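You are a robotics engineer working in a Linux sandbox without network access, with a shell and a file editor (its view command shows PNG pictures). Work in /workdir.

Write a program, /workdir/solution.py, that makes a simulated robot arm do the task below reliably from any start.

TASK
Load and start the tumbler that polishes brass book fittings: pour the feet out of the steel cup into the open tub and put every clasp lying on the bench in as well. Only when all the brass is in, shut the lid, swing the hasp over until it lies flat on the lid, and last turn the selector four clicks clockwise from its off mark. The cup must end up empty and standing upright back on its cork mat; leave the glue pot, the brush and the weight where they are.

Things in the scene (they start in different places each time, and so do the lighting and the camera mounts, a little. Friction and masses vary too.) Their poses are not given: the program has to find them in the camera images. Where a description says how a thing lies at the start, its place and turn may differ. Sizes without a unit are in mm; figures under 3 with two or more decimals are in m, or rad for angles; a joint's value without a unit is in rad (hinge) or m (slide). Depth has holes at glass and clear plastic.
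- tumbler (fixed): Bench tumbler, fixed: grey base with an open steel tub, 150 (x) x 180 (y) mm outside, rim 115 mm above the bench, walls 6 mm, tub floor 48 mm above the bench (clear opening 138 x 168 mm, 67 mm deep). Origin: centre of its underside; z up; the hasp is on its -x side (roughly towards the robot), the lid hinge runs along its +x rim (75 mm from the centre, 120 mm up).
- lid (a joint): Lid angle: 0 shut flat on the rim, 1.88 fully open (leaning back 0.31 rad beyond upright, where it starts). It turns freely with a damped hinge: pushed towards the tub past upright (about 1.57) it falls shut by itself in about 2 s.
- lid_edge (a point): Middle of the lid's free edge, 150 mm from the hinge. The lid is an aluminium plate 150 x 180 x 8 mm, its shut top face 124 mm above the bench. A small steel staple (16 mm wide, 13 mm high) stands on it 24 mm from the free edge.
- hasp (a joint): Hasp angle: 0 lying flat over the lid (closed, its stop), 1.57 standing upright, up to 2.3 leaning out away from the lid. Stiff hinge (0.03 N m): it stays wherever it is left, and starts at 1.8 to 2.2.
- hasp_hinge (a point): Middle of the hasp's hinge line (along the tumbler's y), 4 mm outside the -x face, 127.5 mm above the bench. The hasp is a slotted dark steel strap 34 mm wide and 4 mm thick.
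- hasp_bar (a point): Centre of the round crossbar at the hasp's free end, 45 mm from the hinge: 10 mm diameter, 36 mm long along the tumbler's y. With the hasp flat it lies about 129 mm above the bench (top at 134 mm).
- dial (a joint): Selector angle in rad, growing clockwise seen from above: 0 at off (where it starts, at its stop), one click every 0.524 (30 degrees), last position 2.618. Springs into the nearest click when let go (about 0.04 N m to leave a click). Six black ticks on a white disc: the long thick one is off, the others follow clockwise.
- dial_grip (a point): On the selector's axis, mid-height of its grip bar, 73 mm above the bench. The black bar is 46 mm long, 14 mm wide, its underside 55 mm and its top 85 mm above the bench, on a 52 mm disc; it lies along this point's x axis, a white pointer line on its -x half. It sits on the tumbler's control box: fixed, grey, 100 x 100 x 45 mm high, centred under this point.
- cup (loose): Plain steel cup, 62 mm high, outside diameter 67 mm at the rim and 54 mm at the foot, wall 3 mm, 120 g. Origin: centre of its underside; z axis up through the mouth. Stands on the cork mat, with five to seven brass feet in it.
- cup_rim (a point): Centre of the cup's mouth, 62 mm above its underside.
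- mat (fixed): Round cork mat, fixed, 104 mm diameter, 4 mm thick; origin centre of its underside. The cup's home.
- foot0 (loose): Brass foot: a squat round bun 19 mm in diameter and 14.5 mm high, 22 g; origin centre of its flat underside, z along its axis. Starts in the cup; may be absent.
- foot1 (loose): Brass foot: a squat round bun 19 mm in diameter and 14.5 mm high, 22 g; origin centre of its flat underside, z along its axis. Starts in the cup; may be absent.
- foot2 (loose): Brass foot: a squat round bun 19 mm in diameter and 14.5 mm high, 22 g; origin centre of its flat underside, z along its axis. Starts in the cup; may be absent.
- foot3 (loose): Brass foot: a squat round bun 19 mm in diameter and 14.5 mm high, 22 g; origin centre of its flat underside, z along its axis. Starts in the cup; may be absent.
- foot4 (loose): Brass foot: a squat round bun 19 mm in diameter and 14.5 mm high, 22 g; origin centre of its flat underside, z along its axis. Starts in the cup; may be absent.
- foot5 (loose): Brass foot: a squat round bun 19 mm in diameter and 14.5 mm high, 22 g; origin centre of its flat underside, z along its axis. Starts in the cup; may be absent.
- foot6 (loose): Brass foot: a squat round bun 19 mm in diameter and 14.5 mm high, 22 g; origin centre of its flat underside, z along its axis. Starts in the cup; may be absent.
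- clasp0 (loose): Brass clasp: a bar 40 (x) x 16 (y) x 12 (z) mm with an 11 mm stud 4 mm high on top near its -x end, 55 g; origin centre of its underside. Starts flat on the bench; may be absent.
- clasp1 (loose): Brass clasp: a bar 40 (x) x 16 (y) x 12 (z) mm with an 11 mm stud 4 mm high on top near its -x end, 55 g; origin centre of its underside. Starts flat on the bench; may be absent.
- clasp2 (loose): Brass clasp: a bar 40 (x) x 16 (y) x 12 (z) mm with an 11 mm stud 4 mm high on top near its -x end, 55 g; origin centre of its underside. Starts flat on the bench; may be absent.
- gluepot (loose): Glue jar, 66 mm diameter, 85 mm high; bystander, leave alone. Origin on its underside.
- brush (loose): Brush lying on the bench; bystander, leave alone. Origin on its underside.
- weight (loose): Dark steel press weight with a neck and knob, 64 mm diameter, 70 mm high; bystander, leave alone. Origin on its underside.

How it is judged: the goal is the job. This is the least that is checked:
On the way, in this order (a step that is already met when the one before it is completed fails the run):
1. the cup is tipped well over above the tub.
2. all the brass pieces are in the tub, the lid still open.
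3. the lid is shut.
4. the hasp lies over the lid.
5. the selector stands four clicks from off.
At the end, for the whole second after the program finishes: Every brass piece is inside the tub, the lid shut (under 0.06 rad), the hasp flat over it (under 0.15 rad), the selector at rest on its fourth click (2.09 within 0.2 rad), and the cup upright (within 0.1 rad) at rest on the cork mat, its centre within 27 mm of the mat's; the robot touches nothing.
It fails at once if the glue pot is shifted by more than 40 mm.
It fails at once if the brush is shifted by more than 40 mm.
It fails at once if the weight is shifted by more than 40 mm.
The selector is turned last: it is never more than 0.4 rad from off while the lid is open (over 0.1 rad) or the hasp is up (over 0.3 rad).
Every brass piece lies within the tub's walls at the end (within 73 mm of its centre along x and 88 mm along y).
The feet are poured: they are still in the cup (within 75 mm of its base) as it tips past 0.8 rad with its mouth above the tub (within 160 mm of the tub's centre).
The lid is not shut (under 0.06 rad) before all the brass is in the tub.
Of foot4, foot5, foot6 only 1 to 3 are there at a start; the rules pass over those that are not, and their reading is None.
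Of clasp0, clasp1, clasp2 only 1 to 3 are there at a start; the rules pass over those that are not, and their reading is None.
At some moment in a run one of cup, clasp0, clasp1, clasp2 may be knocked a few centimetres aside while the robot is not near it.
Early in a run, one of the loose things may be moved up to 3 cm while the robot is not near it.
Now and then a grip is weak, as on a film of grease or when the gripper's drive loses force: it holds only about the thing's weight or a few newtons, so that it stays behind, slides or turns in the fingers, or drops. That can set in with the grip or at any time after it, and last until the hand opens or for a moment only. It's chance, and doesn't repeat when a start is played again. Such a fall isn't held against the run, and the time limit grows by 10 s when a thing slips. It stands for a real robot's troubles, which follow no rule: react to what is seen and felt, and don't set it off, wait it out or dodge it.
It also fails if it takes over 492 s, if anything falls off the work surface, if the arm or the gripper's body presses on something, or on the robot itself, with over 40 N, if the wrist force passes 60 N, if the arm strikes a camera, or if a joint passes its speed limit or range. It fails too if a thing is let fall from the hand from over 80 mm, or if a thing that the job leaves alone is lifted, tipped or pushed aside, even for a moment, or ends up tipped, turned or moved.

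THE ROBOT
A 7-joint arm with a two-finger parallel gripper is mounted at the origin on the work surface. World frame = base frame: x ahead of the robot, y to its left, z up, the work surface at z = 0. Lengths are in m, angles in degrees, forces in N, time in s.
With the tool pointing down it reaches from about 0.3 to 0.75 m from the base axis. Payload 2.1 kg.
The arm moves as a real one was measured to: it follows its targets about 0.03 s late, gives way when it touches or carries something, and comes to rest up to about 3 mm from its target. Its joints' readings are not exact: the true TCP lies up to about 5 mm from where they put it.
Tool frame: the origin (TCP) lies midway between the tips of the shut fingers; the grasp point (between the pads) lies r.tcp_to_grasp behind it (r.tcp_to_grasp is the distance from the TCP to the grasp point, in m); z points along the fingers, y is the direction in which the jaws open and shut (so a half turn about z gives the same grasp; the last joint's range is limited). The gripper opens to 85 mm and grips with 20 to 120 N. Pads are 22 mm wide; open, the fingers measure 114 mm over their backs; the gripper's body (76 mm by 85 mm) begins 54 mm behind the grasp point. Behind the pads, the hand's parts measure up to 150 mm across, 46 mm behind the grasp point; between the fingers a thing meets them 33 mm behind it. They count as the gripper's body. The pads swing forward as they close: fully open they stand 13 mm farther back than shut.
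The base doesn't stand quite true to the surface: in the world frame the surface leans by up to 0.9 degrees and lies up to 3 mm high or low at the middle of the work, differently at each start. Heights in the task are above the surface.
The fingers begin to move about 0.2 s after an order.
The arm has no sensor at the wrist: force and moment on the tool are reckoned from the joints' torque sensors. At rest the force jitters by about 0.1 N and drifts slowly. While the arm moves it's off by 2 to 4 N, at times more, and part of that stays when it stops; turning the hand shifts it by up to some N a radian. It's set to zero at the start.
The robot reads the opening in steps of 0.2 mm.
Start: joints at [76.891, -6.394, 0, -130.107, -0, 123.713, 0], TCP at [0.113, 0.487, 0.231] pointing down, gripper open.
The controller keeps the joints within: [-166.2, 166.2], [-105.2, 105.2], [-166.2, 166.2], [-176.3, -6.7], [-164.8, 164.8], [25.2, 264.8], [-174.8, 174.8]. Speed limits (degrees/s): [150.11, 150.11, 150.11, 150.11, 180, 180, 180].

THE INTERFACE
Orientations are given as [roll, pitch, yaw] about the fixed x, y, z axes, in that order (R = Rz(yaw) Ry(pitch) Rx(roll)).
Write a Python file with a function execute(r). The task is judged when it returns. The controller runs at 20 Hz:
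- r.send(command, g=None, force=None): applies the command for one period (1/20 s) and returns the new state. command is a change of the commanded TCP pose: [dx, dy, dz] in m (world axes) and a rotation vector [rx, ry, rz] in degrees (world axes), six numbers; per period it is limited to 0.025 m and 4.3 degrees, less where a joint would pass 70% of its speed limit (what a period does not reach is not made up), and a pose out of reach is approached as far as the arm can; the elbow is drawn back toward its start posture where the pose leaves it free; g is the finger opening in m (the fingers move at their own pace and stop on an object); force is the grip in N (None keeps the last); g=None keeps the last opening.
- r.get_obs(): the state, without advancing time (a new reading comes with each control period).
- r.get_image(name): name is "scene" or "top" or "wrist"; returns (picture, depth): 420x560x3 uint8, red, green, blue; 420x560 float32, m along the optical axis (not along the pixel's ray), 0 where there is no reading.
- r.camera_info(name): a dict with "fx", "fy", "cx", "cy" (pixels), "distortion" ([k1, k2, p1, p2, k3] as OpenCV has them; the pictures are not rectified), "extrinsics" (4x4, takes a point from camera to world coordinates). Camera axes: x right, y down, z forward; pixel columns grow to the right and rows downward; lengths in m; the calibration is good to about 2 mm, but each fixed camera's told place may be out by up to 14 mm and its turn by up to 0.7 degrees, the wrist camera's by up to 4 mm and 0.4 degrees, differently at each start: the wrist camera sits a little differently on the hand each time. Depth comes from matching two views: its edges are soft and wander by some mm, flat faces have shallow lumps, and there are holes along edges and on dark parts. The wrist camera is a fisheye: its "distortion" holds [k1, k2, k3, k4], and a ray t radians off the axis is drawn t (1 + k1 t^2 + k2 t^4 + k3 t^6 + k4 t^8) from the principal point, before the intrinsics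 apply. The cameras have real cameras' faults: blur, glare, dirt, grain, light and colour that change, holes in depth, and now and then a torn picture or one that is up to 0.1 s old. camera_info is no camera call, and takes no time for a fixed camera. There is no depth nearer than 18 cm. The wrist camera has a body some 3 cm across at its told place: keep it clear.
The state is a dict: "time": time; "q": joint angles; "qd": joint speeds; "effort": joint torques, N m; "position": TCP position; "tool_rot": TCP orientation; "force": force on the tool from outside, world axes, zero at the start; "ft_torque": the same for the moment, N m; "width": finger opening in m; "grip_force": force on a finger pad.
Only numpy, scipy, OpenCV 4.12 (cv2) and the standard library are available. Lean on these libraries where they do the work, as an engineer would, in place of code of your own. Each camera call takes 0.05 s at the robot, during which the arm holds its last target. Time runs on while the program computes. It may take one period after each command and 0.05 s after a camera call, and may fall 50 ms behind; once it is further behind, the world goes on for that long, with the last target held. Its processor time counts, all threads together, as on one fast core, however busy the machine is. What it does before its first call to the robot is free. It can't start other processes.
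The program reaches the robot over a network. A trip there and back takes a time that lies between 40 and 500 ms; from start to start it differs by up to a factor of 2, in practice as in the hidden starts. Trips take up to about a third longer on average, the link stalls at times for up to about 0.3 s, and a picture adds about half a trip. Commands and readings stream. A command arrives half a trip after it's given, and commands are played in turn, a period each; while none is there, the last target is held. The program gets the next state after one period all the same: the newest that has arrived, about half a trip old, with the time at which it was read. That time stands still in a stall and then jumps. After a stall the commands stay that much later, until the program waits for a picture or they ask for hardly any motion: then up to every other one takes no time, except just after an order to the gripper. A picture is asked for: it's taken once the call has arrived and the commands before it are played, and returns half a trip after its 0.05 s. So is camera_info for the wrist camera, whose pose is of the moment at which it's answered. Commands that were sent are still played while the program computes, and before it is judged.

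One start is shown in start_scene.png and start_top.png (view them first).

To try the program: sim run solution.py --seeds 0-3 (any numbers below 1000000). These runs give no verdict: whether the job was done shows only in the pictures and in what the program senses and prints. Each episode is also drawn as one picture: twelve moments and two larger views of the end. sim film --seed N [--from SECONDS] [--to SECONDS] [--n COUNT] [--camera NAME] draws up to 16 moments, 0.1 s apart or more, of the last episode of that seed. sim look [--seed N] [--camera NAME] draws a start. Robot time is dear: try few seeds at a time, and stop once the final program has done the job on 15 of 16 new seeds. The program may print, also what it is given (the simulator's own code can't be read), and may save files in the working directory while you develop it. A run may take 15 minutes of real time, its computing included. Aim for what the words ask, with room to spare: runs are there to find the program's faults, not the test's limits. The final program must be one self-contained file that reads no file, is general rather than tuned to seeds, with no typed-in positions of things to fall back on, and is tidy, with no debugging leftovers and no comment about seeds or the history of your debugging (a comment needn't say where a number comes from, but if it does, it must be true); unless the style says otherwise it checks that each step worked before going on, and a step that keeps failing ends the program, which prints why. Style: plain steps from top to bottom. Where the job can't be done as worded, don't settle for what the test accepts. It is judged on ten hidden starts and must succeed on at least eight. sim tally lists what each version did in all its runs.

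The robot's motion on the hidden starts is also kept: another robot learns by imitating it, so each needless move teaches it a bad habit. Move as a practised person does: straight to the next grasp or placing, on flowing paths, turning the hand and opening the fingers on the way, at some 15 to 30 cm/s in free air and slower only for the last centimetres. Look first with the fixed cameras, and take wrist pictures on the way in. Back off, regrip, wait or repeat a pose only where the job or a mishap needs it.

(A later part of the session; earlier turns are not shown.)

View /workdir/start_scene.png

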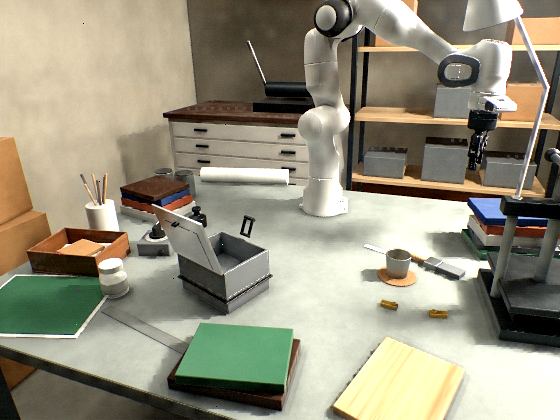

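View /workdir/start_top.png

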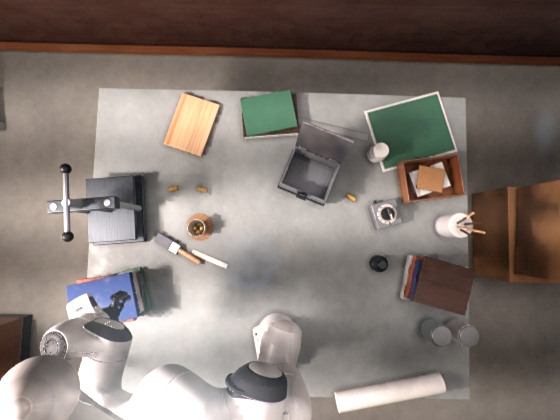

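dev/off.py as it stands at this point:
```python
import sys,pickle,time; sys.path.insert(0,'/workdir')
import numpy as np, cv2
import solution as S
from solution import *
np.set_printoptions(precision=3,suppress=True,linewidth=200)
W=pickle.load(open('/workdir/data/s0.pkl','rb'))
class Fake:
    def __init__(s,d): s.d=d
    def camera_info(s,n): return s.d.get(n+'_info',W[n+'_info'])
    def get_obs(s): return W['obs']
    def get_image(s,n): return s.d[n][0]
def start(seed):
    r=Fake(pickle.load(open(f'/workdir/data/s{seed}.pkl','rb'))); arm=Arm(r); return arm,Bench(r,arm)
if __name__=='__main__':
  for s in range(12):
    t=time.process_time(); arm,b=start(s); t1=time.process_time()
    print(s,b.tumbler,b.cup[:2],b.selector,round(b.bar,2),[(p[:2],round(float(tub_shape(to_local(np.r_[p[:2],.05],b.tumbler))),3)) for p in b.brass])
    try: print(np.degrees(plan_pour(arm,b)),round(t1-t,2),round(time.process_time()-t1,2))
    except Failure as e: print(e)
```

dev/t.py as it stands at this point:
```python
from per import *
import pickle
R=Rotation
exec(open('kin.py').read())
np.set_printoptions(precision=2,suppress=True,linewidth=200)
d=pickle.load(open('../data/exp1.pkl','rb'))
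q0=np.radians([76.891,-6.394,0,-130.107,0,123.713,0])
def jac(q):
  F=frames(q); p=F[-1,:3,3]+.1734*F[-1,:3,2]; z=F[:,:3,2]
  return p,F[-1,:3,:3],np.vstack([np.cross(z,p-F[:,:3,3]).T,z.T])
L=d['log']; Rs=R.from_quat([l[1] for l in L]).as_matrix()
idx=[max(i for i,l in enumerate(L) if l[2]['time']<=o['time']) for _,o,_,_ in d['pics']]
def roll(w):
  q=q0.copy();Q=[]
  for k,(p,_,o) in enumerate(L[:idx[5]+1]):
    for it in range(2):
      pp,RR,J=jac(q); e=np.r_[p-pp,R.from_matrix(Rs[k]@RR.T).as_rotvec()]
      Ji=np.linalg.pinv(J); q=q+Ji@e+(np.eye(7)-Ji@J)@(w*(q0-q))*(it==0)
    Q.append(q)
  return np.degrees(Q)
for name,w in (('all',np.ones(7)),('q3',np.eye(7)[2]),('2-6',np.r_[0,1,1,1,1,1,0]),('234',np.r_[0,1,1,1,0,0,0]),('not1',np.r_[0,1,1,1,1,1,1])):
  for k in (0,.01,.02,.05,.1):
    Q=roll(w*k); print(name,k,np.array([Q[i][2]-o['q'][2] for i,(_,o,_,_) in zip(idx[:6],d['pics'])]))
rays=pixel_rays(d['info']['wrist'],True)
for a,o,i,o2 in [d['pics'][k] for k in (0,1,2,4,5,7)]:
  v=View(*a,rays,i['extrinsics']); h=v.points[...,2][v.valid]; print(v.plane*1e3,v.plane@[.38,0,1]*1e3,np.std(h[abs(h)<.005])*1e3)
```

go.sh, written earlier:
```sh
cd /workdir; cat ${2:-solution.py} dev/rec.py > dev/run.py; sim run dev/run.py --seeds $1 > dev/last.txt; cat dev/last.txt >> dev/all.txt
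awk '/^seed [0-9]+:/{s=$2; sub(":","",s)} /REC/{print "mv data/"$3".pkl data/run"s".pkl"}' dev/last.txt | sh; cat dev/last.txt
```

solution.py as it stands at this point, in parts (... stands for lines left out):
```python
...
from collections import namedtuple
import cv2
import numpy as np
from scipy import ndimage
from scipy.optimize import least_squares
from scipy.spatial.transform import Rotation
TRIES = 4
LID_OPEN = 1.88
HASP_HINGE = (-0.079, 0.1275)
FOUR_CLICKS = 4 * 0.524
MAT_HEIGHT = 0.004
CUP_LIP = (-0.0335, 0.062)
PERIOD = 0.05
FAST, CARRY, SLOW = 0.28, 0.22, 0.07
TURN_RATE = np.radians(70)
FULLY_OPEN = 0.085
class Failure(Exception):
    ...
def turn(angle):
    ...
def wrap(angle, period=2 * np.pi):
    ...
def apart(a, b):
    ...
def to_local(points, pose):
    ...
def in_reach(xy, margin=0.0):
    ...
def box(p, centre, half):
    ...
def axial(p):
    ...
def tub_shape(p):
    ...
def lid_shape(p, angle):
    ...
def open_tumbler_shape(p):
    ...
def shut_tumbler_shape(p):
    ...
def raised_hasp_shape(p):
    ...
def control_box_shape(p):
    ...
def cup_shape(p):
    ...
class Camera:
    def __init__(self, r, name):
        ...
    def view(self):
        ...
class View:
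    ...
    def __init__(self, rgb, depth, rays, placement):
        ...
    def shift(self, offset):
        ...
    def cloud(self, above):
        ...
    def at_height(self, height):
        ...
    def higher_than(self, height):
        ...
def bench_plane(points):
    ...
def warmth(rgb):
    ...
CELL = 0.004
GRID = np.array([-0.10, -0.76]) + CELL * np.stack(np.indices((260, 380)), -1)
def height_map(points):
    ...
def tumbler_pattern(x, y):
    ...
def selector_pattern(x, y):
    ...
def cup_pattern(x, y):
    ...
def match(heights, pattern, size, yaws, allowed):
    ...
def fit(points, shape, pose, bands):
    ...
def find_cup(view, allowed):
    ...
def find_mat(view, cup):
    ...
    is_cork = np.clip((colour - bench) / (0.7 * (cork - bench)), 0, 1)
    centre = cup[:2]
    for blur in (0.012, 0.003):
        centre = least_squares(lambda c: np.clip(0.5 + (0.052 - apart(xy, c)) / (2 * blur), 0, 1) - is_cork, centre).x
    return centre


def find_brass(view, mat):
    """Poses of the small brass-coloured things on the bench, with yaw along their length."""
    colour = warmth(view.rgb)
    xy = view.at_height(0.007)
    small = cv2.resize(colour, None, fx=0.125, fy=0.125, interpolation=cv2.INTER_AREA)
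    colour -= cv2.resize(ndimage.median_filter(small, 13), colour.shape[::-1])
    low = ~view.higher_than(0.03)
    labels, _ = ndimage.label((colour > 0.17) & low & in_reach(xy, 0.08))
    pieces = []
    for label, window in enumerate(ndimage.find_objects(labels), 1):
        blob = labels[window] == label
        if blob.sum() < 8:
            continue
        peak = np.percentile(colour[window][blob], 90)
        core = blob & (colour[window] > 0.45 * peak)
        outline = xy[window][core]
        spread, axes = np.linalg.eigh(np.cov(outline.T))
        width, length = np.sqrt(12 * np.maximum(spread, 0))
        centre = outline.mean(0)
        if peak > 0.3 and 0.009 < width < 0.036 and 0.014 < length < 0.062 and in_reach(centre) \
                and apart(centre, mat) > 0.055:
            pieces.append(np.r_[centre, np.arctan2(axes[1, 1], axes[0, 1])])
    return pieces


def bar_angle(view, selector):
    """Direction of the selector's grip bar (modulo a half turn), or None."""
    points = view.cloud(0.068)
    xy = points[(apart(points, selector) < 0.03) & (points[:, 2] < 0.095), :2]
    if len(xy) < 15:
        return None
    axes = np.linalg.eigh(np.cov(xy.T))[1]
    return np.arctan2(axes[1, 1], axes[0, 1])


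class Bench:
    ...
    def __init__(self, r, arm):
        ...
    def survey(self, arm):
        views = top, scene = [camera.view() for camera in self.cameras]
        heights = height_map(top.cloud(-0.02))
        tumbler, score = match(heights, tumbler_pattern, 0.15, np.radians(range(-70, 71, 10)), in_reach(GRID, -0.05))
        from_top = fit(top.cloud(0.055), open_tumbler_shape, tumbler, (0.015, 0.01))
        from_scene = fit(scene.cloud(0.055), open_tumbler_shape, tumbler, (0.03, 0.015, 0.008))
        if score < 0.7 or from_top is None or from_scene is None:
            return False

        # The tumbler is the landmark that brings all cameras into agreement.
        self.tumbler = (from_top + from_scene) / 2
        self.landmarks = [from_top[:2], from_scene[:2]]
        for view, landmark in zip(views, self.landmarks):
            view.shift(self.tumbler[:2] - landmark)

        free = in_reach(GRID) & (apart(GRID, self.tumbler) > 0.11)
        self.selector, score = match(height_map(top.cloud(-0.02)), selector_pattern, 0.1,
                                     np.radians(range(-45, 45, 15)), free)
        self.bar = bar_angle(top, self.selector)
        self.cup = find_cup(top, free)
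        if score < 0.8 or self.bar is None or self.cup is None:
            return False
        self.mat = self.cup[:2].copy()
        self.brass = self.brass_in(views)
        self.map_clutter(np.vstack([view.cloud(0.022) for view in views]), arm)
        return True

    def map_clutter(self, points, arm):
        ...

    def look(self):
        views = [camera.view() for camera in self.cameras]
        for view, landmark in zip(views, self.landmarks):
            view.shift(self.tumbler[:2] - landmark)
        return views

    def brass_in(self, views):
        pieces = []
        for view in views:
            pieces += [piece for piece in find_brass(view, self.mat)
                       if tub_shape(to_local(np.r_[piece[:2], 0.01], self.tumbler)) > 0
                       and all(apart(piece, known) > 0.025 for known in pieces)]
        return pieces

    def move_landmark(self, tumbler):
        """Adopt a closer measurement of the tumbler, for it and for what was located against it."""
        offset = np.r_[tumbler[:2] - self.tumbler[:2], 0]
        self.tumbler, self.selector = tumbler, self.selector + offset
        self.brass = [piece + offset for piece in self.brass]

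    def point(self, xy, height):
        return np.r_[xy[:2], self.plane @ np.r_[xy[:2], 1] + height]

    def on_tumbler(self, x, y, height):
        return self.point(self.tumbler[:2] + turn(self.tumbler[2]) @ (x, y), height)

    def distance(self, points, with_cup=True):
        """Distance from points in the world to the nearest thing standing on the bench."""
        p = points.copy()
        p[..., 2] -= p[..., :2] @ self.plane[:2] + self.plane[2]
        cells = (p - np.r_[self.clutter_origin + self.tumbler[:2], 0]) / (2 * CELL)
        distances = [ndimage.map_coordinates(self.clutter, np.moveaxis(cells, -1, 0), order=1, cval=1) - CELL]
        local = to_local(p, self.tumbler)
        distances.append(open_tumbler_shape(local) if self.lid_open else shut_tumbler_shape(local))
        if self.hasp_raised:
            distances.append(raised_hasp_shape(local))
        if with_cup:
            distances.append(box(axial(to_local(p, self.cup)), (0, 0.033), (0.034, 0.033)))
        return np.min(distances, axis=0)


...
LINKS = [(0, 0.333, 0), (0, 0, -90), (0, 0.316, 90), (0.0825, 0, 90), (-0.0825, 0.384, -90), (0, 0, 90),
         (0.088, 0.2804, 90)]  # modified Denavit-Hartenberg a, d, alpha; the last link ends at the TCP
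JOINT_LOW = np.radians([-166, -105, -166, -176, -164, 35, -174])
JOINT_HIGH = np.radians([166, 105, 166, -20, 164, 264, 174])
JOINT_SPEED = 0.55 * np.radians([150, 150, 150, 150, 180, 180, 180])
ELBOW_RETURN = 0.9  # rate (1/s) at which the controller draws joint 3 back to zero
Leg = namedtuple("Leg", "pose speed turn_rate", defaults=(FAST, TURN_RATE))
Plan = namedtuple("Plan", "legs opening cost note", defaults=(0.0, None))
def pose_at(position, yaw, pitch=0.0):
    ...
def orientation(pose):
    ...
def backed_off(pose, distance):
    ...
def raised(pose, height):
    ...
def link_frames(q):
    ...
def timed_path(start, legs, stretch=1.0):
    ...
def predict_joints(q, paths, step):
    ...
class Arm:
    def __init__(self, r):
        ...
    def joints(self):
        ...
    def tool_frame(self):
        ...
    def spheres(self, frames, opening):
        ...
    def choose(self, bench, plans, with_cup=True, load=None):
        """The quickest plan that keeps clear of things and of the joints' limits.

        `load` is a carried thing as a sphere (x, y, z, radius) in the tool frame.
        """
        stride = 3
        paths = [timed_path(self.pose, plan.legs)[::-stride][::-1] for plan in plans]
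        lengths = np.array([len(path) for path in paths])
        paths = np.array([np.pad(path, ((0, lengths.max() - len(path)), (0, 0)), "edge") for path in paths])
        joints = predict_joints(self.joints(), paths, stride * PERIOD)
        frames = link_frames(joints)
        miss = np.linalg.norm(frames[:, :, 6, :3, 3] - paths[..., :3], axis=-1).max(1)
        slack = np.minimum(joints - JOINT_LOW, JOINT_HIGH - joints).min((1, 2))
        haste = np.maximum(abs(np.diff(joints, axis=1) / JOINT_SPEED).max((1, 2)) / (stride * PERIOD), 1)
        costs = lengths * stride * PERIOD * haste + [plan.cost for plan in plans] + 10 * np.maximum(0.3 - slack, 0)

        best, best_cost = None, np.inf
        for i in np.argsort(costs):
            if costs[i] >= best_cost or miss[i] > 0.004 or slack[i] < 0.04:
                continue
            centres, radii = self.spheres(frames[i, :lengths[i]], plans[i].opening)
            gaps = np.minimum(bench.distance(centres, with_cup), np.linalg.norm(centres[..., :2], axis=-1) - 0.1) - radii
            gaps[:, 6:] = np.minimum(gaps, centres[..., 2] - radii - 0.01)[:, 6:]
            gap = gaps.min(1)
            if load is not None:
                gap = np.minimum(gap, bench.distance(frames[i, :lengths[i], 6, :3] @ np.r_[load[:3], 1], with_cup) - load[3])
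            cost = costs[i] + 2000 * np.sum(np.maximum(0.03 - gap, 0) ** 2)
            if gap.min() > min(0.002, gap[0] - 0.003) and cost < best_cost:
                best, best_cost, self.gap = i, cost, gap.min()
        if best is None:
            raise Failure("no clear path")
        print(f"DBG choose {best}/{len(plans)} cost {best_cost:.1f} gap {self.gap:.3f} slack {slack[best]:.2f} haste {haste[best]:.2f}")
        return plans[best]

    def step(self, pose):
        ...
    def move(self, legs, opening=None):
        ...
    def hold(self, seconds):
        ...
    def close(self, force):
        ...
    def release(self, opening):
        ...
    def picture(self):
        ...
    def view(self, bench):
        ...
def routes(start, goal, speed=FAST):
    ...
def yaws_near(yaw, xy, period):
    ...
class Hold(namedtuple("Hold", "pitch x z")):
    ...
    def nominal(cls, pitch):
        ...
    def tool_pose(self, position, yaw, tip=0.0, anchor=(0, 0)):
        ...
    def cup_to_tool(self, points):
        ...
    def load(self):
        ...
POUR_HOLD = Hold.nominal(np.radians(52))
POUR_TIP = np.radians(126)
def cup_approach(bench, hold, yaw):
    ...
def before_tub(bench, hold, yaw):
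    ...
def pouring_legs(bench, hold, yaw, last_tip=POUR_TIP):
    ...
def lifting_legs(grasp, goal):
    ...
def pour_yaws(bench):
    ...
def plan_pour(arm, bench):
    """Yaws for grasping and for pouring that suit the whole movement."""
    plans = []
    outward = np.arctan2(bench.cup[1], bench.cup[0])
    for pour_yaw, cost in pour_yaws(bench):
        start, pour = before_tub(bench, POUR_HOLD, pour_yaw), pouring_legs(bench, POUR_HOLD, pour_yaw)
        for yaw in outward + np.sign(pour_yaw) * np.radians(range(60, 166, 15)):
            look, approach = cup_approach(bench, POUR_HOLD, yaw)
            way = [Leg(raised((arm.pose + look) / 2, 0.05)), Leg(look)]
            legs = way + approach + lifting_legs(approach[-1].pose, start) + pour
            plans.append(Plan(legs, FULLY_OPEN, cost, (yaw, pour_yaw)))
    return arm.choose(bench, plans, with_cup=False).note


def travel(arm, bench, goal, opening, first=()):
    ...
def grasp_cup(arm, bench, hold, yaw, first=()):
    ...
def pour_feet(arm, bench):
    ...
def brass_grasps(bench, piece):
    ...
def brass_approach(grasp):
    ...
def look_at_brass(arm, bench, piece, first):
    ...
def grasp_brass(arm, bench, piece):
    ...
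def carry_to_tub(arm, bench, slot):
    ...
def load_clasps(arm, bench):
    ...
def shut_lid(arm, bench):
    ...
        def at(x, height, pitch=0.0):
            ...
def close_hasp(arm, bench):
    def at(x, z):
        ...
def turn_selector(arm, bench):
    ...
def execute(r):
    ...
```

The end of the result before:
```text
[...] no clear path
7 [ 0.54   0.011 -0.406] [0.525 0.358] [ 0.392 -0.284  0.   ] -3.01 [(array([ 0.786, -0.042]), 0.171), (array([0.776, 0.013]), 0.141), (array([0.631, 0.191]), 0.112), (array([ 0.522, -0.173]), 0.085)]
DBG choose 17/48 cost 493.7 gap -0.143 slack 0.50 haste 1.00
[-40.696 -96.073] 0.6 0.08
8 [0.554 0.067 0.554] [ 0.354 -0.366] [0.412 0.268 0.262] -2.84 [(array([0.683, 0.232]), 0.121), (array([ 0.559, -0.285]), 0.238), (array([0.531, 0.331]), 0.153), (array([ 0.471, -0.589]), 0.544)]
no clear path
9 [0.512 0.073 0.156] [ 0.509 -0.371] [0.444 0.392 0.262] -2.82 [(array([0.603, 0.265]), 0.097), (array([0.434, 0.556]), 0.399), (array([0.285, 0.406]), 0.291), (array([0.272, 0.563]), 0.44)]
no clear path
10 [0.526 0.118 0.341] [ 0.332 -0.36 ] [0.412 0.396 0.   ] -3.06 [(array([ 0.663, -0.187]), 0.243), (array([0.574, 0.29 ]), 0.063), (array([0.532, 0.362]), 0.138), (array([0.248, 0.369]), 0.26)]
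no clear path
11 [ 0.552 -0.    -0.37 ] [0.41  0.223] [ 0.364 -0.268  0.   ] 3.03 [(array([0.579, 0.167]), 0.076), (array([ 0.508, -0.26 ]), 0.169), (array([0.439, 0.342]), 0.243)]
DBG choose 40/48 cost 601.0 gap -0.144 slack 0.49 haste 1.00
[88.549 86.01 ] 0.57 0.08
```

```bash
cd /workdir; python3 - <<'E'
s=open('solution.py').read()
a=s.index('def find_brass'); b=s.index('def bar_angle')
s=s[:a]+'''def warm_patches(view, mat):
    """The yellow and orange patches at bench level, each as its pixels' places on the bench."""
    colour = warmth(view.rgb)
    xy = view.at_height(0.007)
    small = cv2.resize(colour, None, fx=0.125, fy=0.125, interpolation=cv2.INTER_AREA)
    colour -= cv2.resize(ndimage.median_filter(small, 13), colour.shape[::-1])
    labels, _ = ndimage.label((colour > 0.17) & ~view.higher_than(0.033) & in_reach(xy, 0.1) & (apart(xy, mat) > 0.056))
    for label, window in enumerate(ndimage.find_objects(labels), 1):
        patch = labels[window] == label
        if patch.sum() >= 12:
            peak = np.percentile(colour[window][patch], 90)
            if peak > 0.27:
                yield xy[window][patch & (colour[window] > 0.45 * peak)]


def find_brass(views, mat):
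    """Poses of the warm-coloured things of a clasp's or a foot's size, with yaw along their length."""
    pieces, larger = [], [np.zeros((1, 2))]
    for view in views:
        for patch in warm_patches(view, mat):
            spread, axes = np.linalg.eigh(np.cov(patch.T))
            width, length = np.sqrt(12 * np.maximum(spread, 0))
            if length > 0.062:
                larger.append(patch)
            elif 0.009 < width < 0.036 and length > 0.014:
                pieces.append(np.r_[patch.mean(0), np.arctan2(axes[1, 1], axes[0, 1])])
    larger = np.vstack(larger)
    return [piece for piece in pieces if in_reach(piece) and apart(larger, piece).min() > 0.015]


'''+s[b:]
a=s.index('    def brass_in'); b=s.index('    def move_landmark')
s=s[:a]+'''    def brass_in(self, views):
        """The brass on the open bench, each piece once."""
        pieces = []
        for piece in find_brass(views, self.mat):
            spot = self.point(piece, 0.01)[None]
            if self.distance(spot)[0] > 0 and self.clutter_distance(spot)[0] > 0.01 \\
                    and all(apart(piece, known) > 0.025 for known in pieces):
                pieces.append(piece)
        return pieces

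'''+s[b:]
s=s.replace('''        self.brass = self.brass_in(views)
        self.map_clutter(np.vstack([view.cloud(0.022) for view in views]), arm)
''','''        self.map_clutter(np.vstack([view.cloud(0.022) for view in views]), arm)
        self.brass = self.brass_in(views)
''')
a=s.index('    def distance(self'); b=s.index('        if self.hasp_raised')
s=s[:a]+'''    def levelled(self, points):
        return np.concatenate([points[..., :2], points[..., 2:] - points[..., :2] @ self.plane[:2, None] - self.plane[2]], -1)

    def clutter_distance(self, points):
        cells = (self.levelled(points) - np.r_[self.clutter_origin + self.tumbler[:2], 0]) / (2 * CELL)
        return ndimage.map_coordinates(self.clutter, np.moveaxis(cells, -1, 0), order=1, cval=1) - CELL / 2

    def distance(self, points, with_cup=True):
        """Distance from points in the world to the nearest thing standing on the bench."""
        p = self.levelled(points)
        local = to_local(p, self.tumbler)
        distances = [self.clutter_distance(points),
                     open_tumbler_shape(local) if self.lid_open else shut_tumbler_shape(local)]
'''+s[b:]
s=s.replace('''            gaps = np.minimum(bench.distance(centres, with_cup), np.linalg.norm(centres[..., :2], axis=-1) - 0.1) - radii
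''','''            to_base = box(axial(centres), (0, 0), (0.1, 0.42))
            gaps = np.minimum(bench.distance(centres, with_cup), to_base) - radii
''')
open('solution.py','w').write(s)
E
cd dev; export OMP_NUM_THREADS=1 OPENBLAS_NUM_THREADS=1; python3 off.py
```

```text
0 [ 0.598 -0.049 -0.193] [0.576 0.204] [ 0.376 -0.264  0.   ] 3.01 [(array([ 0.588, -0.262]), 0.121), (array([0.531, 0.339]), 0.286), (array([0.465, 0.387]), 0.342), (array([ 0.482, -0.62 ]), 0.492), (array([0.314, 0.526]), 0.523)]
no clear path
1 [ 0.524 -0.103 -0.737] [0.468 0.34 ] [ 0.296 -0.344 -0.524] 2.59 [(array([0.489, 0.182]), 0.173)]
DBG choose 36/48 cost 22.2 gap 0.003 slack 0.37 haste 1.07
[155.955  47.769] 0.67 0.09
2 [ 0.521  0.1   -0.217] [0.518 0.321] [ 0.44  -0.164 -0.524] 2.74 [(array([0.626, 0.366]), 0.193)]
DBG choose 37/48 cost 25.3 gap 0.002 slack 0.40 haste 1.12
[166.822  77.545] 0.67 0.09
3 [ 0.523 -0.097 -0.217] [0.427 0.187] [ 0.316 -0.352 -0.785] 2.3 [(array([ 0.565, -0.322]), 0.122), (array([0.553, 0.261]), 0.266), (array([0.467, 0.363]), 0.356)]
DBG choose 32/48 cost 21.7 gap 0.003 slack 0.45 haste 1.00
[83.638 77.559] 0.69 0.09
4 [ 0.543  0.055 -0.126] [ 0.378 -0.206] [0.444 0.384 0.262] -2.92 [(array([0.539, 0.363]), 0.215)]
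DBG choose 9/48 cost 29.8 gap 0.003 slack 0.36 haste 1.00
[-103.553  -97.247] 0.67 0.09
5 [ 0.548  0.13  -0.055] [ 0.405 -0.22 ] [ 0.42   0.384 -0.524] 2.87 [(array([0.315, 0.513]), 0.333), (array([0.559, 0.367]), 0.147)]
no clear path
6 [ 0.571  0.063 -0.193] [ 0.488 -0.34 ] [ 0.564  0.38  -0.262] 2.97 [(array([0.586, 0.208]), 0.055), (array([ 0.541, -0.248]), 0.221)]
DBG choose 12/48 cost 24.7 gap 0.003 slack 0.37 haste 1.00
[-154.861 -101.041] 0.68 0.11
7 [ 0.54   0.011 -0.406] [0.525 0.358] [ 0.392 -0.284  0.   ] -3.01 [(array([0.631, 0.191]), 0.112), (array([ 0.522, -0.173]), 0.085)]
DBG choose 36/48 cost 21.8 gap 0.003 slack 0.41 haste 1.00
[154.304  66.739] 0.72 0.1
8 [0.554 0.067 0.554] [ 0.354 -0.366] [0.412 0.268 0.262] -2.84 [(array([0.683, 0.232]), 0.121), (array([ 0.559, -0.285]), 0.238), (array([0.531, 0.331]), 0.153)]
DBG choose 11/48 cost 25.8 gap 0.003 slack 0.23 haste 1.02
[-150.898  -58.237] 0.72 0.1
9 [0.512 0.073 0.156] [ 0.509 -0.371] [0.444 0.392 0.262] -2.82 [(array([0.603, 0.265]), 0.097), (array([0.272, 0.563]), 0.44)]
DBG choose 35/48 cost 33.8 gap 0.002 slack 0.44 haste 1.00
[68.967 98.932] 0.7 0.1
10 [0.526 0.118 0.341] [ 0.332 -0.36 ] [0.412 0.396 0.   ] -3.06 [(array([ 0.663, -0.187]), 0.243), (array([0.574, 0.29 ]), 0.063), (array([ 0.354, -0.412]), 0.44)]
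no clear path
11 [ 0.552 -0.    -0.37 ] [0.41  0.223] [ 0.364 -0.268  0.   ] 3.03 [(array([0.579, 0.167]), 0.076), (array([ 0.508, -0.26 ]), 0.169), (array([0.439, 0.342]), 0.243)]
DBG choose 33/48 cost 19.1 gap 0.003 slack 0.44 haste 1.00
[103.549  68.821] 0.69 0.09
```

```bash
cd /workdir; sed -i 's/        self.mat = self.cup\[:2\].copy()/        self.mat = find_mat(top, self.cup)/' solution.py; cd dev; export OMP_NUM_THREADS=1 OPENBLAS_NUM_THREADS=1; cat > t.py <<'E'
from off import *
for s in range(12):
    arm,b=start(s); V=b.look()
    print(s,'mat-cup',(b.mat-b.cup[:2])*1e3,(find_mat(V[1],b.cup)-b.mat)*1e3,[(p[:2],b.clutter_distance(np.r_[p[:2],.01][None])) for p in b.brass])
for s in (3,0,5,10):
  arm,b=start(s)
  sg=np.sign(b.cup[1])
  for pour_yaw in [b.tumbler[2]+sg*np.pi/2]:
   for yaw in np.arctan2(b.cup[1],b.cup[0])+sg*np.radians([60,90,120,150]):
    look, approach = cup_approach(b, POUR_HOLD, yaw)
    legs=[Leg(raised((arm.pose + look) / 2, 0.05)), Leg(look)]+approach+lifting_legs(approach[-1].pose,before_tub(b,POUR_HOLD,pour_yaw))+pouring_legs(b,POUR_HOLD,pour_yaw)
    path=timed_path(arm.pose,legs)[::3]; q=predict_joints(arm.joints(),path[None],.15)[0]
    c,r=arm.spheres(link_frames(q),.085); g=b.distance(c,False)-r
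    i=np.unravel_index(g.argmin(),g.shape); print(s,round(np.degrees(yaw)),g.min().round(3),i[0],len(g),i[1],c[i],b.clutter_distance(c[i][None]),np.degrees(q.min(0)).round(),np.degrees(q.max(0)).round())
E
python3 t.py
```

```text
0 mat-cup [7.262 9.152] [-8.069 -9.605] [(array([ 0.588, -0.262]), array([0.09])), (array([0.531, 0.339]), array([0.106])), (array([0.465, 0.387]), array([0.123])), (array([ 0.482, -0.62 ]), array([0.011])), (array([0.314, 0.526]), array([0.014])), (array([0.571, 0.158]), array([0.023]))]
1 mat-cup [-15.215  -0.13 ] [3.932 2.21 ] [(array([0.489, 0.182]), array([0.145])), (array([0.507, 0.353]), array([0.085]))]
2 mat-cup [0.682 1.134] [-2.224  4.547] [(array([0.626, 0.366]), array([0.081]))]
3 mat-cup [-1.277 -7.169] [3.168 0.174] [(array([ 0.565, -0.322]), array([0.097])), (array([0.553, 0.261]), array([0.142])), (array([0.467, 0.363]), array([0.147]))]
4 mat-cup [-12.067   5.598] [ 1.164 -3.262] [(array([0.539, 0.363]), array([0.038]))]
5 mat-cup [-9.965 15.961] [ 6.542 -1.827] [(array([0.315, 0.513]), array([0.016])), (array([0.559, 0.367]), array([0.075]))]
6 mat-cup [10.949  0.254] [-2.876  6.048] [(array([0.586, 0.208]), array([0.091])), (array([ 0.541, -0.248]), array([0.157]))]
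7 mat-cup [-1.943 -4.647] [ 1.644 -0.763] [(array([0.631, 0.191]), array([0.106])), (array([ 0.522, -0.173]), array([0.057]))]
8 mat-cup [-7.684 -1.248] [3.017 1.846] [(array([0.683, 0.232]), array([0.07])), (array([ 0.559, -0.285]), array([0.143])), (array([0.531, 0.331]), array([0.079]))]
9 mat-cup [-8.205  5.993] [2.742 1.663] [(array([0.603, 0.265]), array([0.014])), (array([0.272, 0.563]), array([0.028]))]
10 mat-cup [ 4.712 -6.464] [-2.252 -0.238] [(array([ 0.663, -0.187]), array([0.162])), (array([0.574, 0.29 ]), array([0.035]))]
11 mat-cup [  1.663 -10.542] [ 1.584 -1.529] [(array([0.579, 0.167]), array([0.104])), (array([ 0.508, -0.26 ]), array([0.079])), (array([0.439, 0.342]), array([0.151]))]
3 84 0.003 42 47 4 [ 0.463 -0.099  0.18 ] [0.103] [ -32.   -7.  -14. -130.  -37.   88. -148.] [  77.   37.    0. -105.   63.  135.   -0.]
3 114 -0.009 19 47 0 [0.382 0.17  0.045] [0.002] [ -31.   -7.  -14. -133.  -52.   88. -148.] [  77.   32.    0. -109.   64.  135.   -0.]
3 144 -0.004 17 47 0 [0.384 0.159 0.055] [0.007] [ -32.  -10.  -13. -150.  -86.   88. -148.] [  77.   32.    0. -110.   63.  136.   -0.]
3 174 0.003 44 50 4 [ 0.463 -0.099  0.18 ] [0.104] [ -33.  -19.  -17. -160. -130.   89. -148.] [  77.   32.    0. -110.   63.  156.   -0.]
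0 80 -0.012 22 49 0 [0.529 0.214 0.046] [-0.001] [ -33.   -6.  -14. -130.  -35.   83. -141.] [ 77.  62.   7. -60.  64. 132.  -0.]
0 110 -0.009 22 48 0 [0.531 0.189 0.047] [0.002] [ -33.   -6.  -14. -130.  -47.   94. -141.] [ 77.  44.   6. -87.  65. 131.  -0.]
0 140 -0.013 22 49 0 [0.545 0.168 0.048] [-0.002] [ -33.   -6.  -17. -130.  -77.   94. -141.] [ 77.  37.   6. -89.  64. 139.  -0.]
0 170 -0.005 21 51 2 [0.547 0.16  0.057] [0.007] [ -33.   -7.  -22. -139. -124.   95. -141.] [ 77.  37.   7. -90.  64. 162.  -0.]
5 -89 -0.014 41 58 6 [0.599 0.014 0.222] [0.004] [ -29.  -34.  -40. -152.  -50.   76.   -0.] [ 77.  46.   3. -87.  52. 134. 143.]
5 -119 -0.015 41 58 6 [0.599 0.015 0.223] [0.003] [ -30.  -37.  -42. -155.  -50.   76.   -0.] [ 77.  46.   4. -87.  63. 134. 143.]
5 -149 -0.012 44 60 6 [0.6   0.021 0.224] [0.006] [ -24.  -42.  -43. -160.  -49.   76.   -0.] [ 77.  46.   2. -87.  91. 141. 143.]
5 -179 -0.013 47 64 6 [0.6   0.02  0.224] [0.005] [  -9.  -47.  -65. -170.  -48.   77.   -0.] [ 77.  46.   0. -87. 131. 177. 142.]
10 -107 -0.015 61 65 6 [0.567 0.176 0.177] [0.003] [ -46.  -49.  -49. -161.  -66.   86.   -0.] [ 77.  43.   7. -97.  45. 135. 148.]
10 -137 -0.014 61 64 6 [0.566 0.177 0.176] [0.004] [ -46.  -52.  -51. -163.  -66.   92.   -0.] [  77.   32.    8. -102.   64.  135.  148.]
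10 -167 -0.015 63 67 6 [0.567 0.175 0.178] [0.003] [ -40.  -56.  -48. -166.  -66.   92.   -0.] [  77.   30.    7. -103.   92.  139.  148.]
10 -197 -0.014 66 70 6 [0.567 0.175 0.178] [0.004] [ -23. -109. -119. -170.   -1.  103.  -89.] [176.  -6.   0. -43. 140. 316.  91.]
```

```bash
cd /workdir; python3 - <<'E'
s=open('solution.py').read()
s=s.replace('''        other = (open_tumbler_shape(to_local(points, self.tumbler)) > 0.02) & (apart(points, self.cup) > 0.05) \\
            & (raised_hasp_shape(to_local(points, self.tumbler)) > 0.02) & (np.hypot(*points[:, :2].T) > 0.2)
''','''        local = to_local(points, self.tumbler)
        other = np.minimum(open_tumbler_shape(local), raised_hasp_shape(local)) > np.where(local[:, 2] > 0.1, 0.06, 0.022)
        other &= (apart(points, self.cup) > 0.062) & (np.hypot(*points[:, :2].T) > 0.2)
''').replace('view.cloud(0.022) for','view.cloud(0.028) for').replace("Plan(legs, FULLY_OPEN, cost, (yaw","Plan(legs, 0.07, cost, (yaw")
open('solution.py','w').write(s)
E
cd dev; export OMP_NUM_THREADS=1 OPENBLAS_NUM_THREADS=1; cat > t.py <<'E'
from off import *
for s in range(12):
  arm,b=start(s); V=b.look(); print(s)
  try: print(np.degrees(plan_pour(arm,b)))
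  except Failure as e: print(e)
  for n,view in zip('ts',V):
    colour = warmth(view.rgb); raw=colour.copy()
    xy = view.at_height(0.007)
    small = cv2.resize(colour, None, fx=0.125, fy=0.125, interpolation=cv2.INTER_AREA)
    colour -= cv2.resize(ndimage.median_filter(small, 13), colour.shape[::-1])
    labels, _ = ndimage.label((colour > 0.17) & ~view.higher_than(0.033) & in_reach(xy, 0.1) & (apart(xy, b.mat) > 0.056))
    for label, window in enumerate(ndimage.find_objects(labels), 1):
        patch = labels[window] == label
        if patch.sum() >= 12:
            peak = np.percentile(colour[window][patch], 90)
            core=patch & (colour[window] > 0.45 * peak); p=xy[window][core]
            w,l=np.sqrt(12*np.linalg.eigvalsh(np.cov(p.T))); c=p.mean(0)
            if peak>.2 and l<.062 and w>.007 and in_reach(c) and b.clutter_distance(np.r_[c,.01][None])>.01:
              print('  ',n,c,f'pk {peak:.2f} n {core.sum()} w {w:.3f} l {l:.3f} h {np.median(view.points[window][core&view.valid[window]][:,2]):.3f}',np.median(view.rgb[window][core],0),b.clutter_distance(np.r_[c,.01][None]))
E
python3 t.py 2>&1
```

```text
numpy/_core/fromnumeric.py:3860: RuntimeWarning: Mean of empty slice.
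  return _methods._mean(a, axis=axis, dtype=dtype,
numpy/_core/_methods.py:144: RuntimeWarning: invalid value encountered in divide
  ret = ret.dtype.type(ret / rcount)
0
DBG choose 32/48 cost 17.3 gap 0.006 slack 0.56 haste 1.00
[79.5  78.94]
   t [ 0.588 -0.262] pk 0.64 n 56 w 0.021 l 0.039 h 0.007 [152. 120.  71.] [0.097]
   t [0.531 0.339] pk 0.47 n 55 w 0.021 l 0.039 h 0.008 [208. 173. 115.] [0.131]
   t [0.465 0.387] pk 0.31 n 49 w 0.019 l 0.038 h 0.008 [255. 225. 169.] [0.123]
   s [ 0.482 -0.62 ] pk 0.55 n 26 w 0.015 l 0.056 h 0.031 [55.  22.5  6. ] [0.011]
   s [ 0.582 -0.264] pk 1.02 n 76 w 0.027 l 0.039 h 0.008 [73. 41.  3.] [0.102]
   s [0.314 0.526] pk 0.33 n 23 w 0.010 l 0.035 h 0.028 [22. 16.  1.] [0.016]
   s [ 0.636 -0.139] pk 0.34 n 34 w 0.014 l 0.039 h 0.017 [32.5 32.  18. ] [0.031]
   s [0.455 0.381] pk 0.88 n 88 w 0.024 l 0.038 h 0.010 [145.5 104.5  31.5] [0.129]
   s [0.571 0.158] pk 0.55 n 27 w 0.011 l 0.054 h 0.004 [95. 70. 39.] [0.062]
   s [0.523 0.333] pk 0.99 n 100 w 0.022 l 0.042 h 0.008 [123.  78.  22.] [0.124]
1
DBG choose 36/48 cost 17.2 gap 0.006 slack 0.37 haste 1.07
[155.955  47.769]
   t [0.489 0.182] pk 0.56 n 51 w 0.020 l 0.038 h 0.006 [238. 189. 124.] [0.167]
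   s [0.485 0.184] pk 0.86 n 79 w 0.025 l 0.037 h 0.008 [111.  74.  30.] [0.163]
   s [0.507 0.353] pk 0.35 n 28 w 0.009 l 0.061 h 0.002 [146.5 106.5  81. ] [0.101]
2
DBG choose 36/48 cost 15.9 gap 0.006 slack 0.40 haste 1.00
[151.822  77.545]
   t [0.626 0.366] pk 0.56 n 65 w 0.024 l 0.041 h 0.007 [208. 157.  94.] [0.173]
   t [ 0.192 -0.751] pk 0.40 n 14 w 0.008 l 0.030 h nan [51.5 22.   7. ] [0.055]
   s [0.166 0.487] pk 0.22 n 14 w 0.009 l 0.033 h 0.003 [12.   9.   2.5] [0.018]
   s [ 0.471 -0.029] pk 0.21 n 37 w 0.014 l 0.055 h nan [9. 6. 2.] [0.06]
   s [0.457 0.059] pk 0.21 n 17 w 0.013 l 0.020 h nan [10.  8.  2.] [0.092]
   s [0.619 0.368] pk 1.02 n 130 w 0.024 l 0.040 h 0.011 [131.5  74.   11.5] [0.167]
3
DBG choose 32/48 cost 16.5 gap 0.007 slack 0.45 haste 1.00
[83.638 77.559]
   t [ 0.565 -0.322] pk 0.77 n 47 w 0.019 l 0.037 h 0.011 [111.  78.  37.] [0.098]
   t [0.553 0.261] pk 0.61 n 47 w 0.019 l 0.037 h 0.006 [208. 159.  96.] [0.196]
   t [0.467 0.363] pk 0.61 n 50 w 0.020 l 0.038 h 0.009 [203.  155.5 100. ] [0.147]
   s [ 0.567 -0.32 ] pk 1.17 n 63 w 0.024 l 0.042 h 0.007 [67. 37.  0.] [0.098]
   s [0.466 0.361] pk 1.15 n 79 w 0.020 l 0.042 h 0.009 [98. 56.  6.] [0.149]
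   s [0.551 0.259] pk 1.05 n 96 w 0.024 l 0.039 h 0.011 [110.   70.5  12. ] [0.194]
4
DBG choose 9/48 cost 23.1 gap 0.003 slack 0.36 haste 1.00
[-103.553  -97.247]
   t [0.539 0.363] pk 0.54 n 46 w 0.018 l 0.039 h 0.007 [232.  184.5 113. ] [0.039]
   s [0.303 0.524] pk 0.30 n 16 w 0.008 l 0.032 h 0.025 [42.5 36.  20.5] [0.012]
   s [0.528 0.357] pk 0.88 n 93 w 0.024 l 0.036 h 0.011 [145. 100.  39.] [0.027]
5
DBG choose 11/48 cost 17.9 gap 0.006 slack 0.33 haste 1.00
[-133.54   -93.144]
   t [0.564 0.365] pk 0.21 n 18 w 0.009 l 0.032 h 0.011 [255. 255. 216.] [0.088]
   s [0.315 0.513] pk 0.41 n 32 w 0.012 l 0.045 h 0.010 [24. 24.  7.] [0.027]
   s [0.559 0.367] pk 1.21 n 109 w 0.024 l 0.036 h 0.010 [129.  88.  16.] [0.083]
   s [0.69  0.379] pk 0.23 n 84 w 0.019 l 0.031 h 0.017 [255. 247. 171.] [0.129]
6
DBG choose 35/48 cost 19.5 gap 0.006 slack 0.44 haste 1.00
[70.139 78.959]
   t [0.586 0.208] pk 0.65 n 40 w 0.017 l 0.035 h 0.008 [173.5 128.5  70. ] [0.091]
   t [ 0.541 -0.248] pk 0.71 n 45 w 0.018 l 0.036 h 0.006 [157. 111.  58.] [0.157]
   s [ 0.537 -0.24 ] pk 0.91 n 45 w 0.014 l 0.049 h 0.008 [91. 59. 13.] [0.16]
   s [0.582 0.213] pk 0.91 n 69 w 0.014 l 0.045 h 0.012 [136.  92.  36.] [0.093]
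   s [0.648 0.101] pk 0.39 n 15 w 0.009 l 0.014 h 0.006 [35. 32. 16.] [0.087]
7
DBG choose 36/48 cost 15.9 gap 0.006 slack 0.41 haste 1.00
[154.304  66.739]
   t [0.631 0.191] pk 0.62 n 45 w 0.018 l 0.037 h 0.009 [195. 147.  85.] [0.117]
   t [ 0.522 -0.173] pk 0.78 n 56 w 0.021 l 0.039 h 0.009 [131.   94.   46.5] [0.093]
   s [ 0.515 -0.173] pk 1.08 n 57 w 0.018 l 0.047 h 0.009 [76. 47. 10.] [0.095]
   s [0.626 0.187] pk 0.76 n 113 w 0.024 l 0.036 h 0.010 [121.  85.  40.] [0.119]
8
DBG choose 12/48 cost 18.7 gap 0.006 slack 0.21 haste 1.00
[-165.898  -58.237]
   t [0.683 0.232] pk 0.61 n 33 w 0.019 l 0.025 h 0.008 [170. 132.  84.] [0.121]
   t [ 0.559 -0.285] pk 0.71 n 51 w 0.022 l 0.035 h 0.008 [183. 132.  70.] [0.143]
   t [0.531 0.331] pk 0.71 n 48 w 0.020 l 0.036 h 0.006 [172.  126.5  66. ] [0.079]
   s [ 0.558 -0.283] pk 0.97 n 43 w 0.015 l 0.046 h 0.007 [136.  97.  37.] [0.146]
   s [0.528 0.333] pk 1.24 n 63 w 0.014 l 0.044 h 0.011 [105.  68.  13.] [0.077]
   s [0.674 0.228] pk 1.22 n 106 w 0.019 l 0.040 h 0.009 [149.5  99.   26. ] [0.122]
9
DBG choose 12/48 cost 19.7 gap 0.006 slack 0.38 haste 1.00
[-156.033  -81.068]
   t [0.603 0.265] pk 0.32 n 46 w 0.018 l 0.039 h 0.010 [255. 255. 182.] [0.068]
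   s [0.285 0.406] pk 0.49 n 29 w 0.018 l 0.027 h 0.016 [104.  70.  35.] [0.077]
   s [0.289 0.444] pk 0.25 n 21 w 0.014 l 0.025 h 0.020 [40. 30. 19.] [0.078]
   s [0.272 0.563] pk 0.31 n 15 w 0.009 l 0.034 h nan [33. 20. 10.] [0.028]
   s [0.597 0.274] pk 0.57 n 83 w 0.020 l 0.035 h 0.010 [125.  90.  51.] [0.078]
10
DBG choose 11/48 cost 19.4 gap 0.006 slack 0.21 haste 1.00
[-152.262  -70.484]
   t [ 0.663 -0.187] pk 0.61 n 51 w 0.019 l 0.041 h 0.009 [229. 172. 104.] [0.162]
   t [0.574 0.29 ] pk 0.54 n 51 w 0.021 l 0.037 h 0.009 [255. 204. 136.] [0.035]
   t [0.532 0.362] pk 0.53 n 56 w 0.022 l 0.038 h 0.010 [255.  206.  135.5] [0.062]
   s [ 0.461 -0.571] pk 0.69 n 9 w 0.009 l 0.027 h nan [56. 18.  0.] [0.025]
   s [0.248 0.369] pk 0.57 n 87 w 0.035 l 0.044 h 0.013 [156. 114.  63.] [0.098]
   s [0.261 0.42 ] pk 0.59 n 83 w 0.036 l 0.038 h 0.010 [176. 129.  85.] [0.085]
   s [ 0.657 -0.188] pk 1.15 n 86 w 0.027 l 0.036 h 0.008 [128.5  87.5  21. ] [0.167]
   s [0.529 0.358] pk 1.08 n 82 w 0.016 l 0.048 h 0.011 [134.  88.  29.] [0.059]
   s [0.571 0.287] pk 1.10 n 83 w 0.016 l 0.046 h 0.010 [145.  97.  29.] [0.033]
11
DBG choose 33/48 cost 14.7 gap 0.006 slack 0.44 haste 1.00
[103.549  68.821]
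   t [0.579 0.167] pk 0.43 n 46 w 0.019 l 0.038 h 0.008 [255. 226. 149.] [0.104]
   t [ 0.508 -0.26 ] pk 0.40 n 50 w 0.020 l 0.037 h 0.008 [236. 197. 145.] [0.086]
   t [0.444 0.34 ] pk 0.22 n 13 w 0.010 l 0.020 h 0.012 [255. 244. 181.] [0.17]
   s [ 0.509 -0.265] pk 0.98 n 65 w 0.030 l 0.036 h 0.008 [80. 47.  0.] [0.087]
   s [0.439 0.342] pk 1.21 n 54 w 0.013 l 0.046 h 0.011 [76.5 41.   0. ] [0.168]
   s [0.578 0.164] pk 1.15 n 79 w 0.016 l 0.045 h 0.011 [119.  77.  19.] [0.1]
```

```bash
cd /workdir; python3 - <<'E'
s=open('solution.py').read()
a=s.index('def warm_patches'); b=s.index('def bar_angle')
s=s[:a]+'''def warm_patches(view, mat):
    """The yellow and orange patches at bench level, each as its pixels' places and its height."""
    colour = warmth(view.rgb)
    xy = view.at_height(0.007)
    small = cv2.resize(colour, None, fx=0.125, fy=0.125, interpolation=cv2.INTER_AREA)
    colour -= cv2.resize(ndimage.median_filter(small, 13), colour.shape[::-1])
    labels, _ = ndimage.label((colour > 0.17) & ~view.higher_than(0.033) & in_reach(xy, 0.1) & (apart(xy, mat) > 0.056))
    for label, window in enumerate(ndimage.find_objects(labels), 1):
        patch = labels[window] == label
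        if patch.sum() < 12:
            continue
        peak = np.percentile(colour[window][patch], 90)
        patch &= colour[window] > 0.45 * peak
        heights = view.points[window][patch & view.valid[window], 2]
        if peak > 0.27 and np.median(view.rgb[window][patch, 0]) > 40:
            yield xy[window][patch], np.median(heights) if len(heights) > 5 else 0.01


def find_brass(views, mat):
    """Poses of the warm-coloured things of a clasp's or a foot's size, with yaw along their length."""
    pieces, larger = [], [np.zeros((1, 2))]
    for view in views:
        for patch, height in warm_patches(view, mat):
            spread, axes = np.linalg.eigh(np.cov(patch.T))
            width, length = np.sqrt(12 * np.maximum(spread, 0))
            if length > 0.062:
                larger.append(patch)
            elif 0.0115 < width < 0.034 and 0.0045 < height < 0.018:
                pieces.append(np.r_[patch.mean(0), np.arctan2(axes[1, 1], axes[0, 1])])
    larger = np.vstack(larger)
    return [piece for piece in pieces if in_reach(piece) and apart(larger, piece).min() > 0.018]


'''+s[b:]
s=s.replace("self.clutter_distance(spot)[0] > 0.01 ","self.clutter_distance(spot)[0] > 0.012 ")
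open('solution.py','w').write(s)
E
cd dev; export OMP_NUM_THREADS=1 OPENBLAS_NUM_THREADS=1; python3 off.py | grep '^[0-9]' | grep -o '\[(.*' | sed 's/array//g'; sh go.sh 3
```

```text
[(([ 0.588, -0.262]), 0.121), (([0.531, 0.339]), 0.286), (([0.465, 0.387]), 0.342)]
[(([0.489, 0.182]), 0.173)]
[(([0.626, 0.366]), 0.193)]
[(([ 0.565, -0.322]), 0.122), (([0.553, 0.261]), 0.266), (([0.467, 0.363]), 0.356)]
[(([0.539, 0.363]), 0.215)]
[(([0.559, 0.367]), 0.147)]
[(([0.586, 0.208]), 0.055), (([ 0.541, -0.248]), 0.221)]
[(([0.631, 0.191]), 0.112), (([ 0.522, -0.173]), 0.085)]
[(([0.683, 0.232]), 0.121), (([ 0.559, -0.285]), 0.238), (([0.531, 0.331]), 0.153)]
[(([0.603, 0.265]), 0.097)]
[(([ 0.663, -0.187]), 0.243), (([0.574, 0.29 ]), 0.063), (([0.532, 0.362]), 0.138)]
[(([0.579, 0.167]), 0.076), (([ 0.508, -0.26 ]), 0.169), (([0.439, 0.342]), 0.243)]
seed 3: ran (44.61 s, 1.25 s of it while the program computed)
  peaks (forces smoothed over 0.04 s; joint_speed as a share of its limit): {'wrist_N': 6.56, 'joint_speed': 0.57}
  printed:
    2.3 DBG [array([ 0.5648, -0.3226,  2.8525]), array([0.5522, 0.2606, 1.947 ]), array([0.4664, 0.3628, 2.4456])]
    2.4 DBG choose 36/48 cost 15.1 gap 0.006 slack 0.45 haste 1.00
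    2.4 DBG choose 0/6 cost 2.0 gap 0.080 slack 0.45 haste 1.00
    5.1 DBG cup [ 0.4197  0.1937 -4.7883] [   0.4268    0.1863 -421.4966]
    5.3 DBG mat [0.4184 0.1899]
    7.9 DBG width 0.060975
    10.8 DBG tumbler [ 0.5219 -0.0904 -0.2099] [ 0.5237 -0.0964 -0.2167]
    20.9 DBG choose 5/25 cost 3.8 gap 0.018 slack 0.48 haste 1.00
    20.9 DBG choose 1/6 cost 1.7 gap 0.017 slack 0.50 haste 1.00
    23.0 DBG brass [0.5505 0.2667 1.947 ] [array([0.5494, 0.2693, 1.9971]), array([0.467 , 0.3705, 2.3438]), array([ 0.2345,  0.3544, -2.9117])]
    23.1 DBG choose 5/25 cost 1.4 gap 0.041 slack 1.09 haste 1.00
    25.4 DBG width 0.014175 [-1.2938  0.1495 -1.5677]
    25.5 DBG choose 50/54 cost 7.0 gap 0.003 slack 0.57 haste 1.00
    29.1 DBG choose 0/20 cost 5.8 gap 0.004 slack 0.78 haste 1.00
    29.1 DBG choose 1/6 cost 2.9 gap 0.006 slack 0.78 haste 1.00
    31.6 DBG brass [ 0.563  -0.3165  2.8525] [array([ 0.5625, -0.3191,  2.8947])]
    31.6 DBG choose 5/30 cost 1.4 gap 0.032 slack 1.17 haste 1.00
    34.0 DBG width 0.014175 [-0.2742 -2.3739 -2.3339]
    34.0 DBG choose 49/54 cost 3.3 gap 0.016 slack 0.78 haste 1.00
    37.0 DBG choose 0/25 cost 4.8 gap 0.016 slack 0.78 haste 1.00
    37.0 DBG choose 0/6 cost 3.1 gap 0.016 slack 0.72 haste 1.00
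    40.4 DBG brass [0.4647 0.3689 2.4456] [array([0.4406, 0.4374, 2.4056])]
    40.4 DBG choose 0/25 cost 1.8 gap 0.024 slack 1.03 haste 1.00
    42.8 DBG width 0.0144 [-0.0166 -1.9198 -2.8361]
    42.9 Stopped: no clear path
    42.9 REC r378013
seed 3 drawn, picture: /workdir/pics/film_14_3.png
1 run
```

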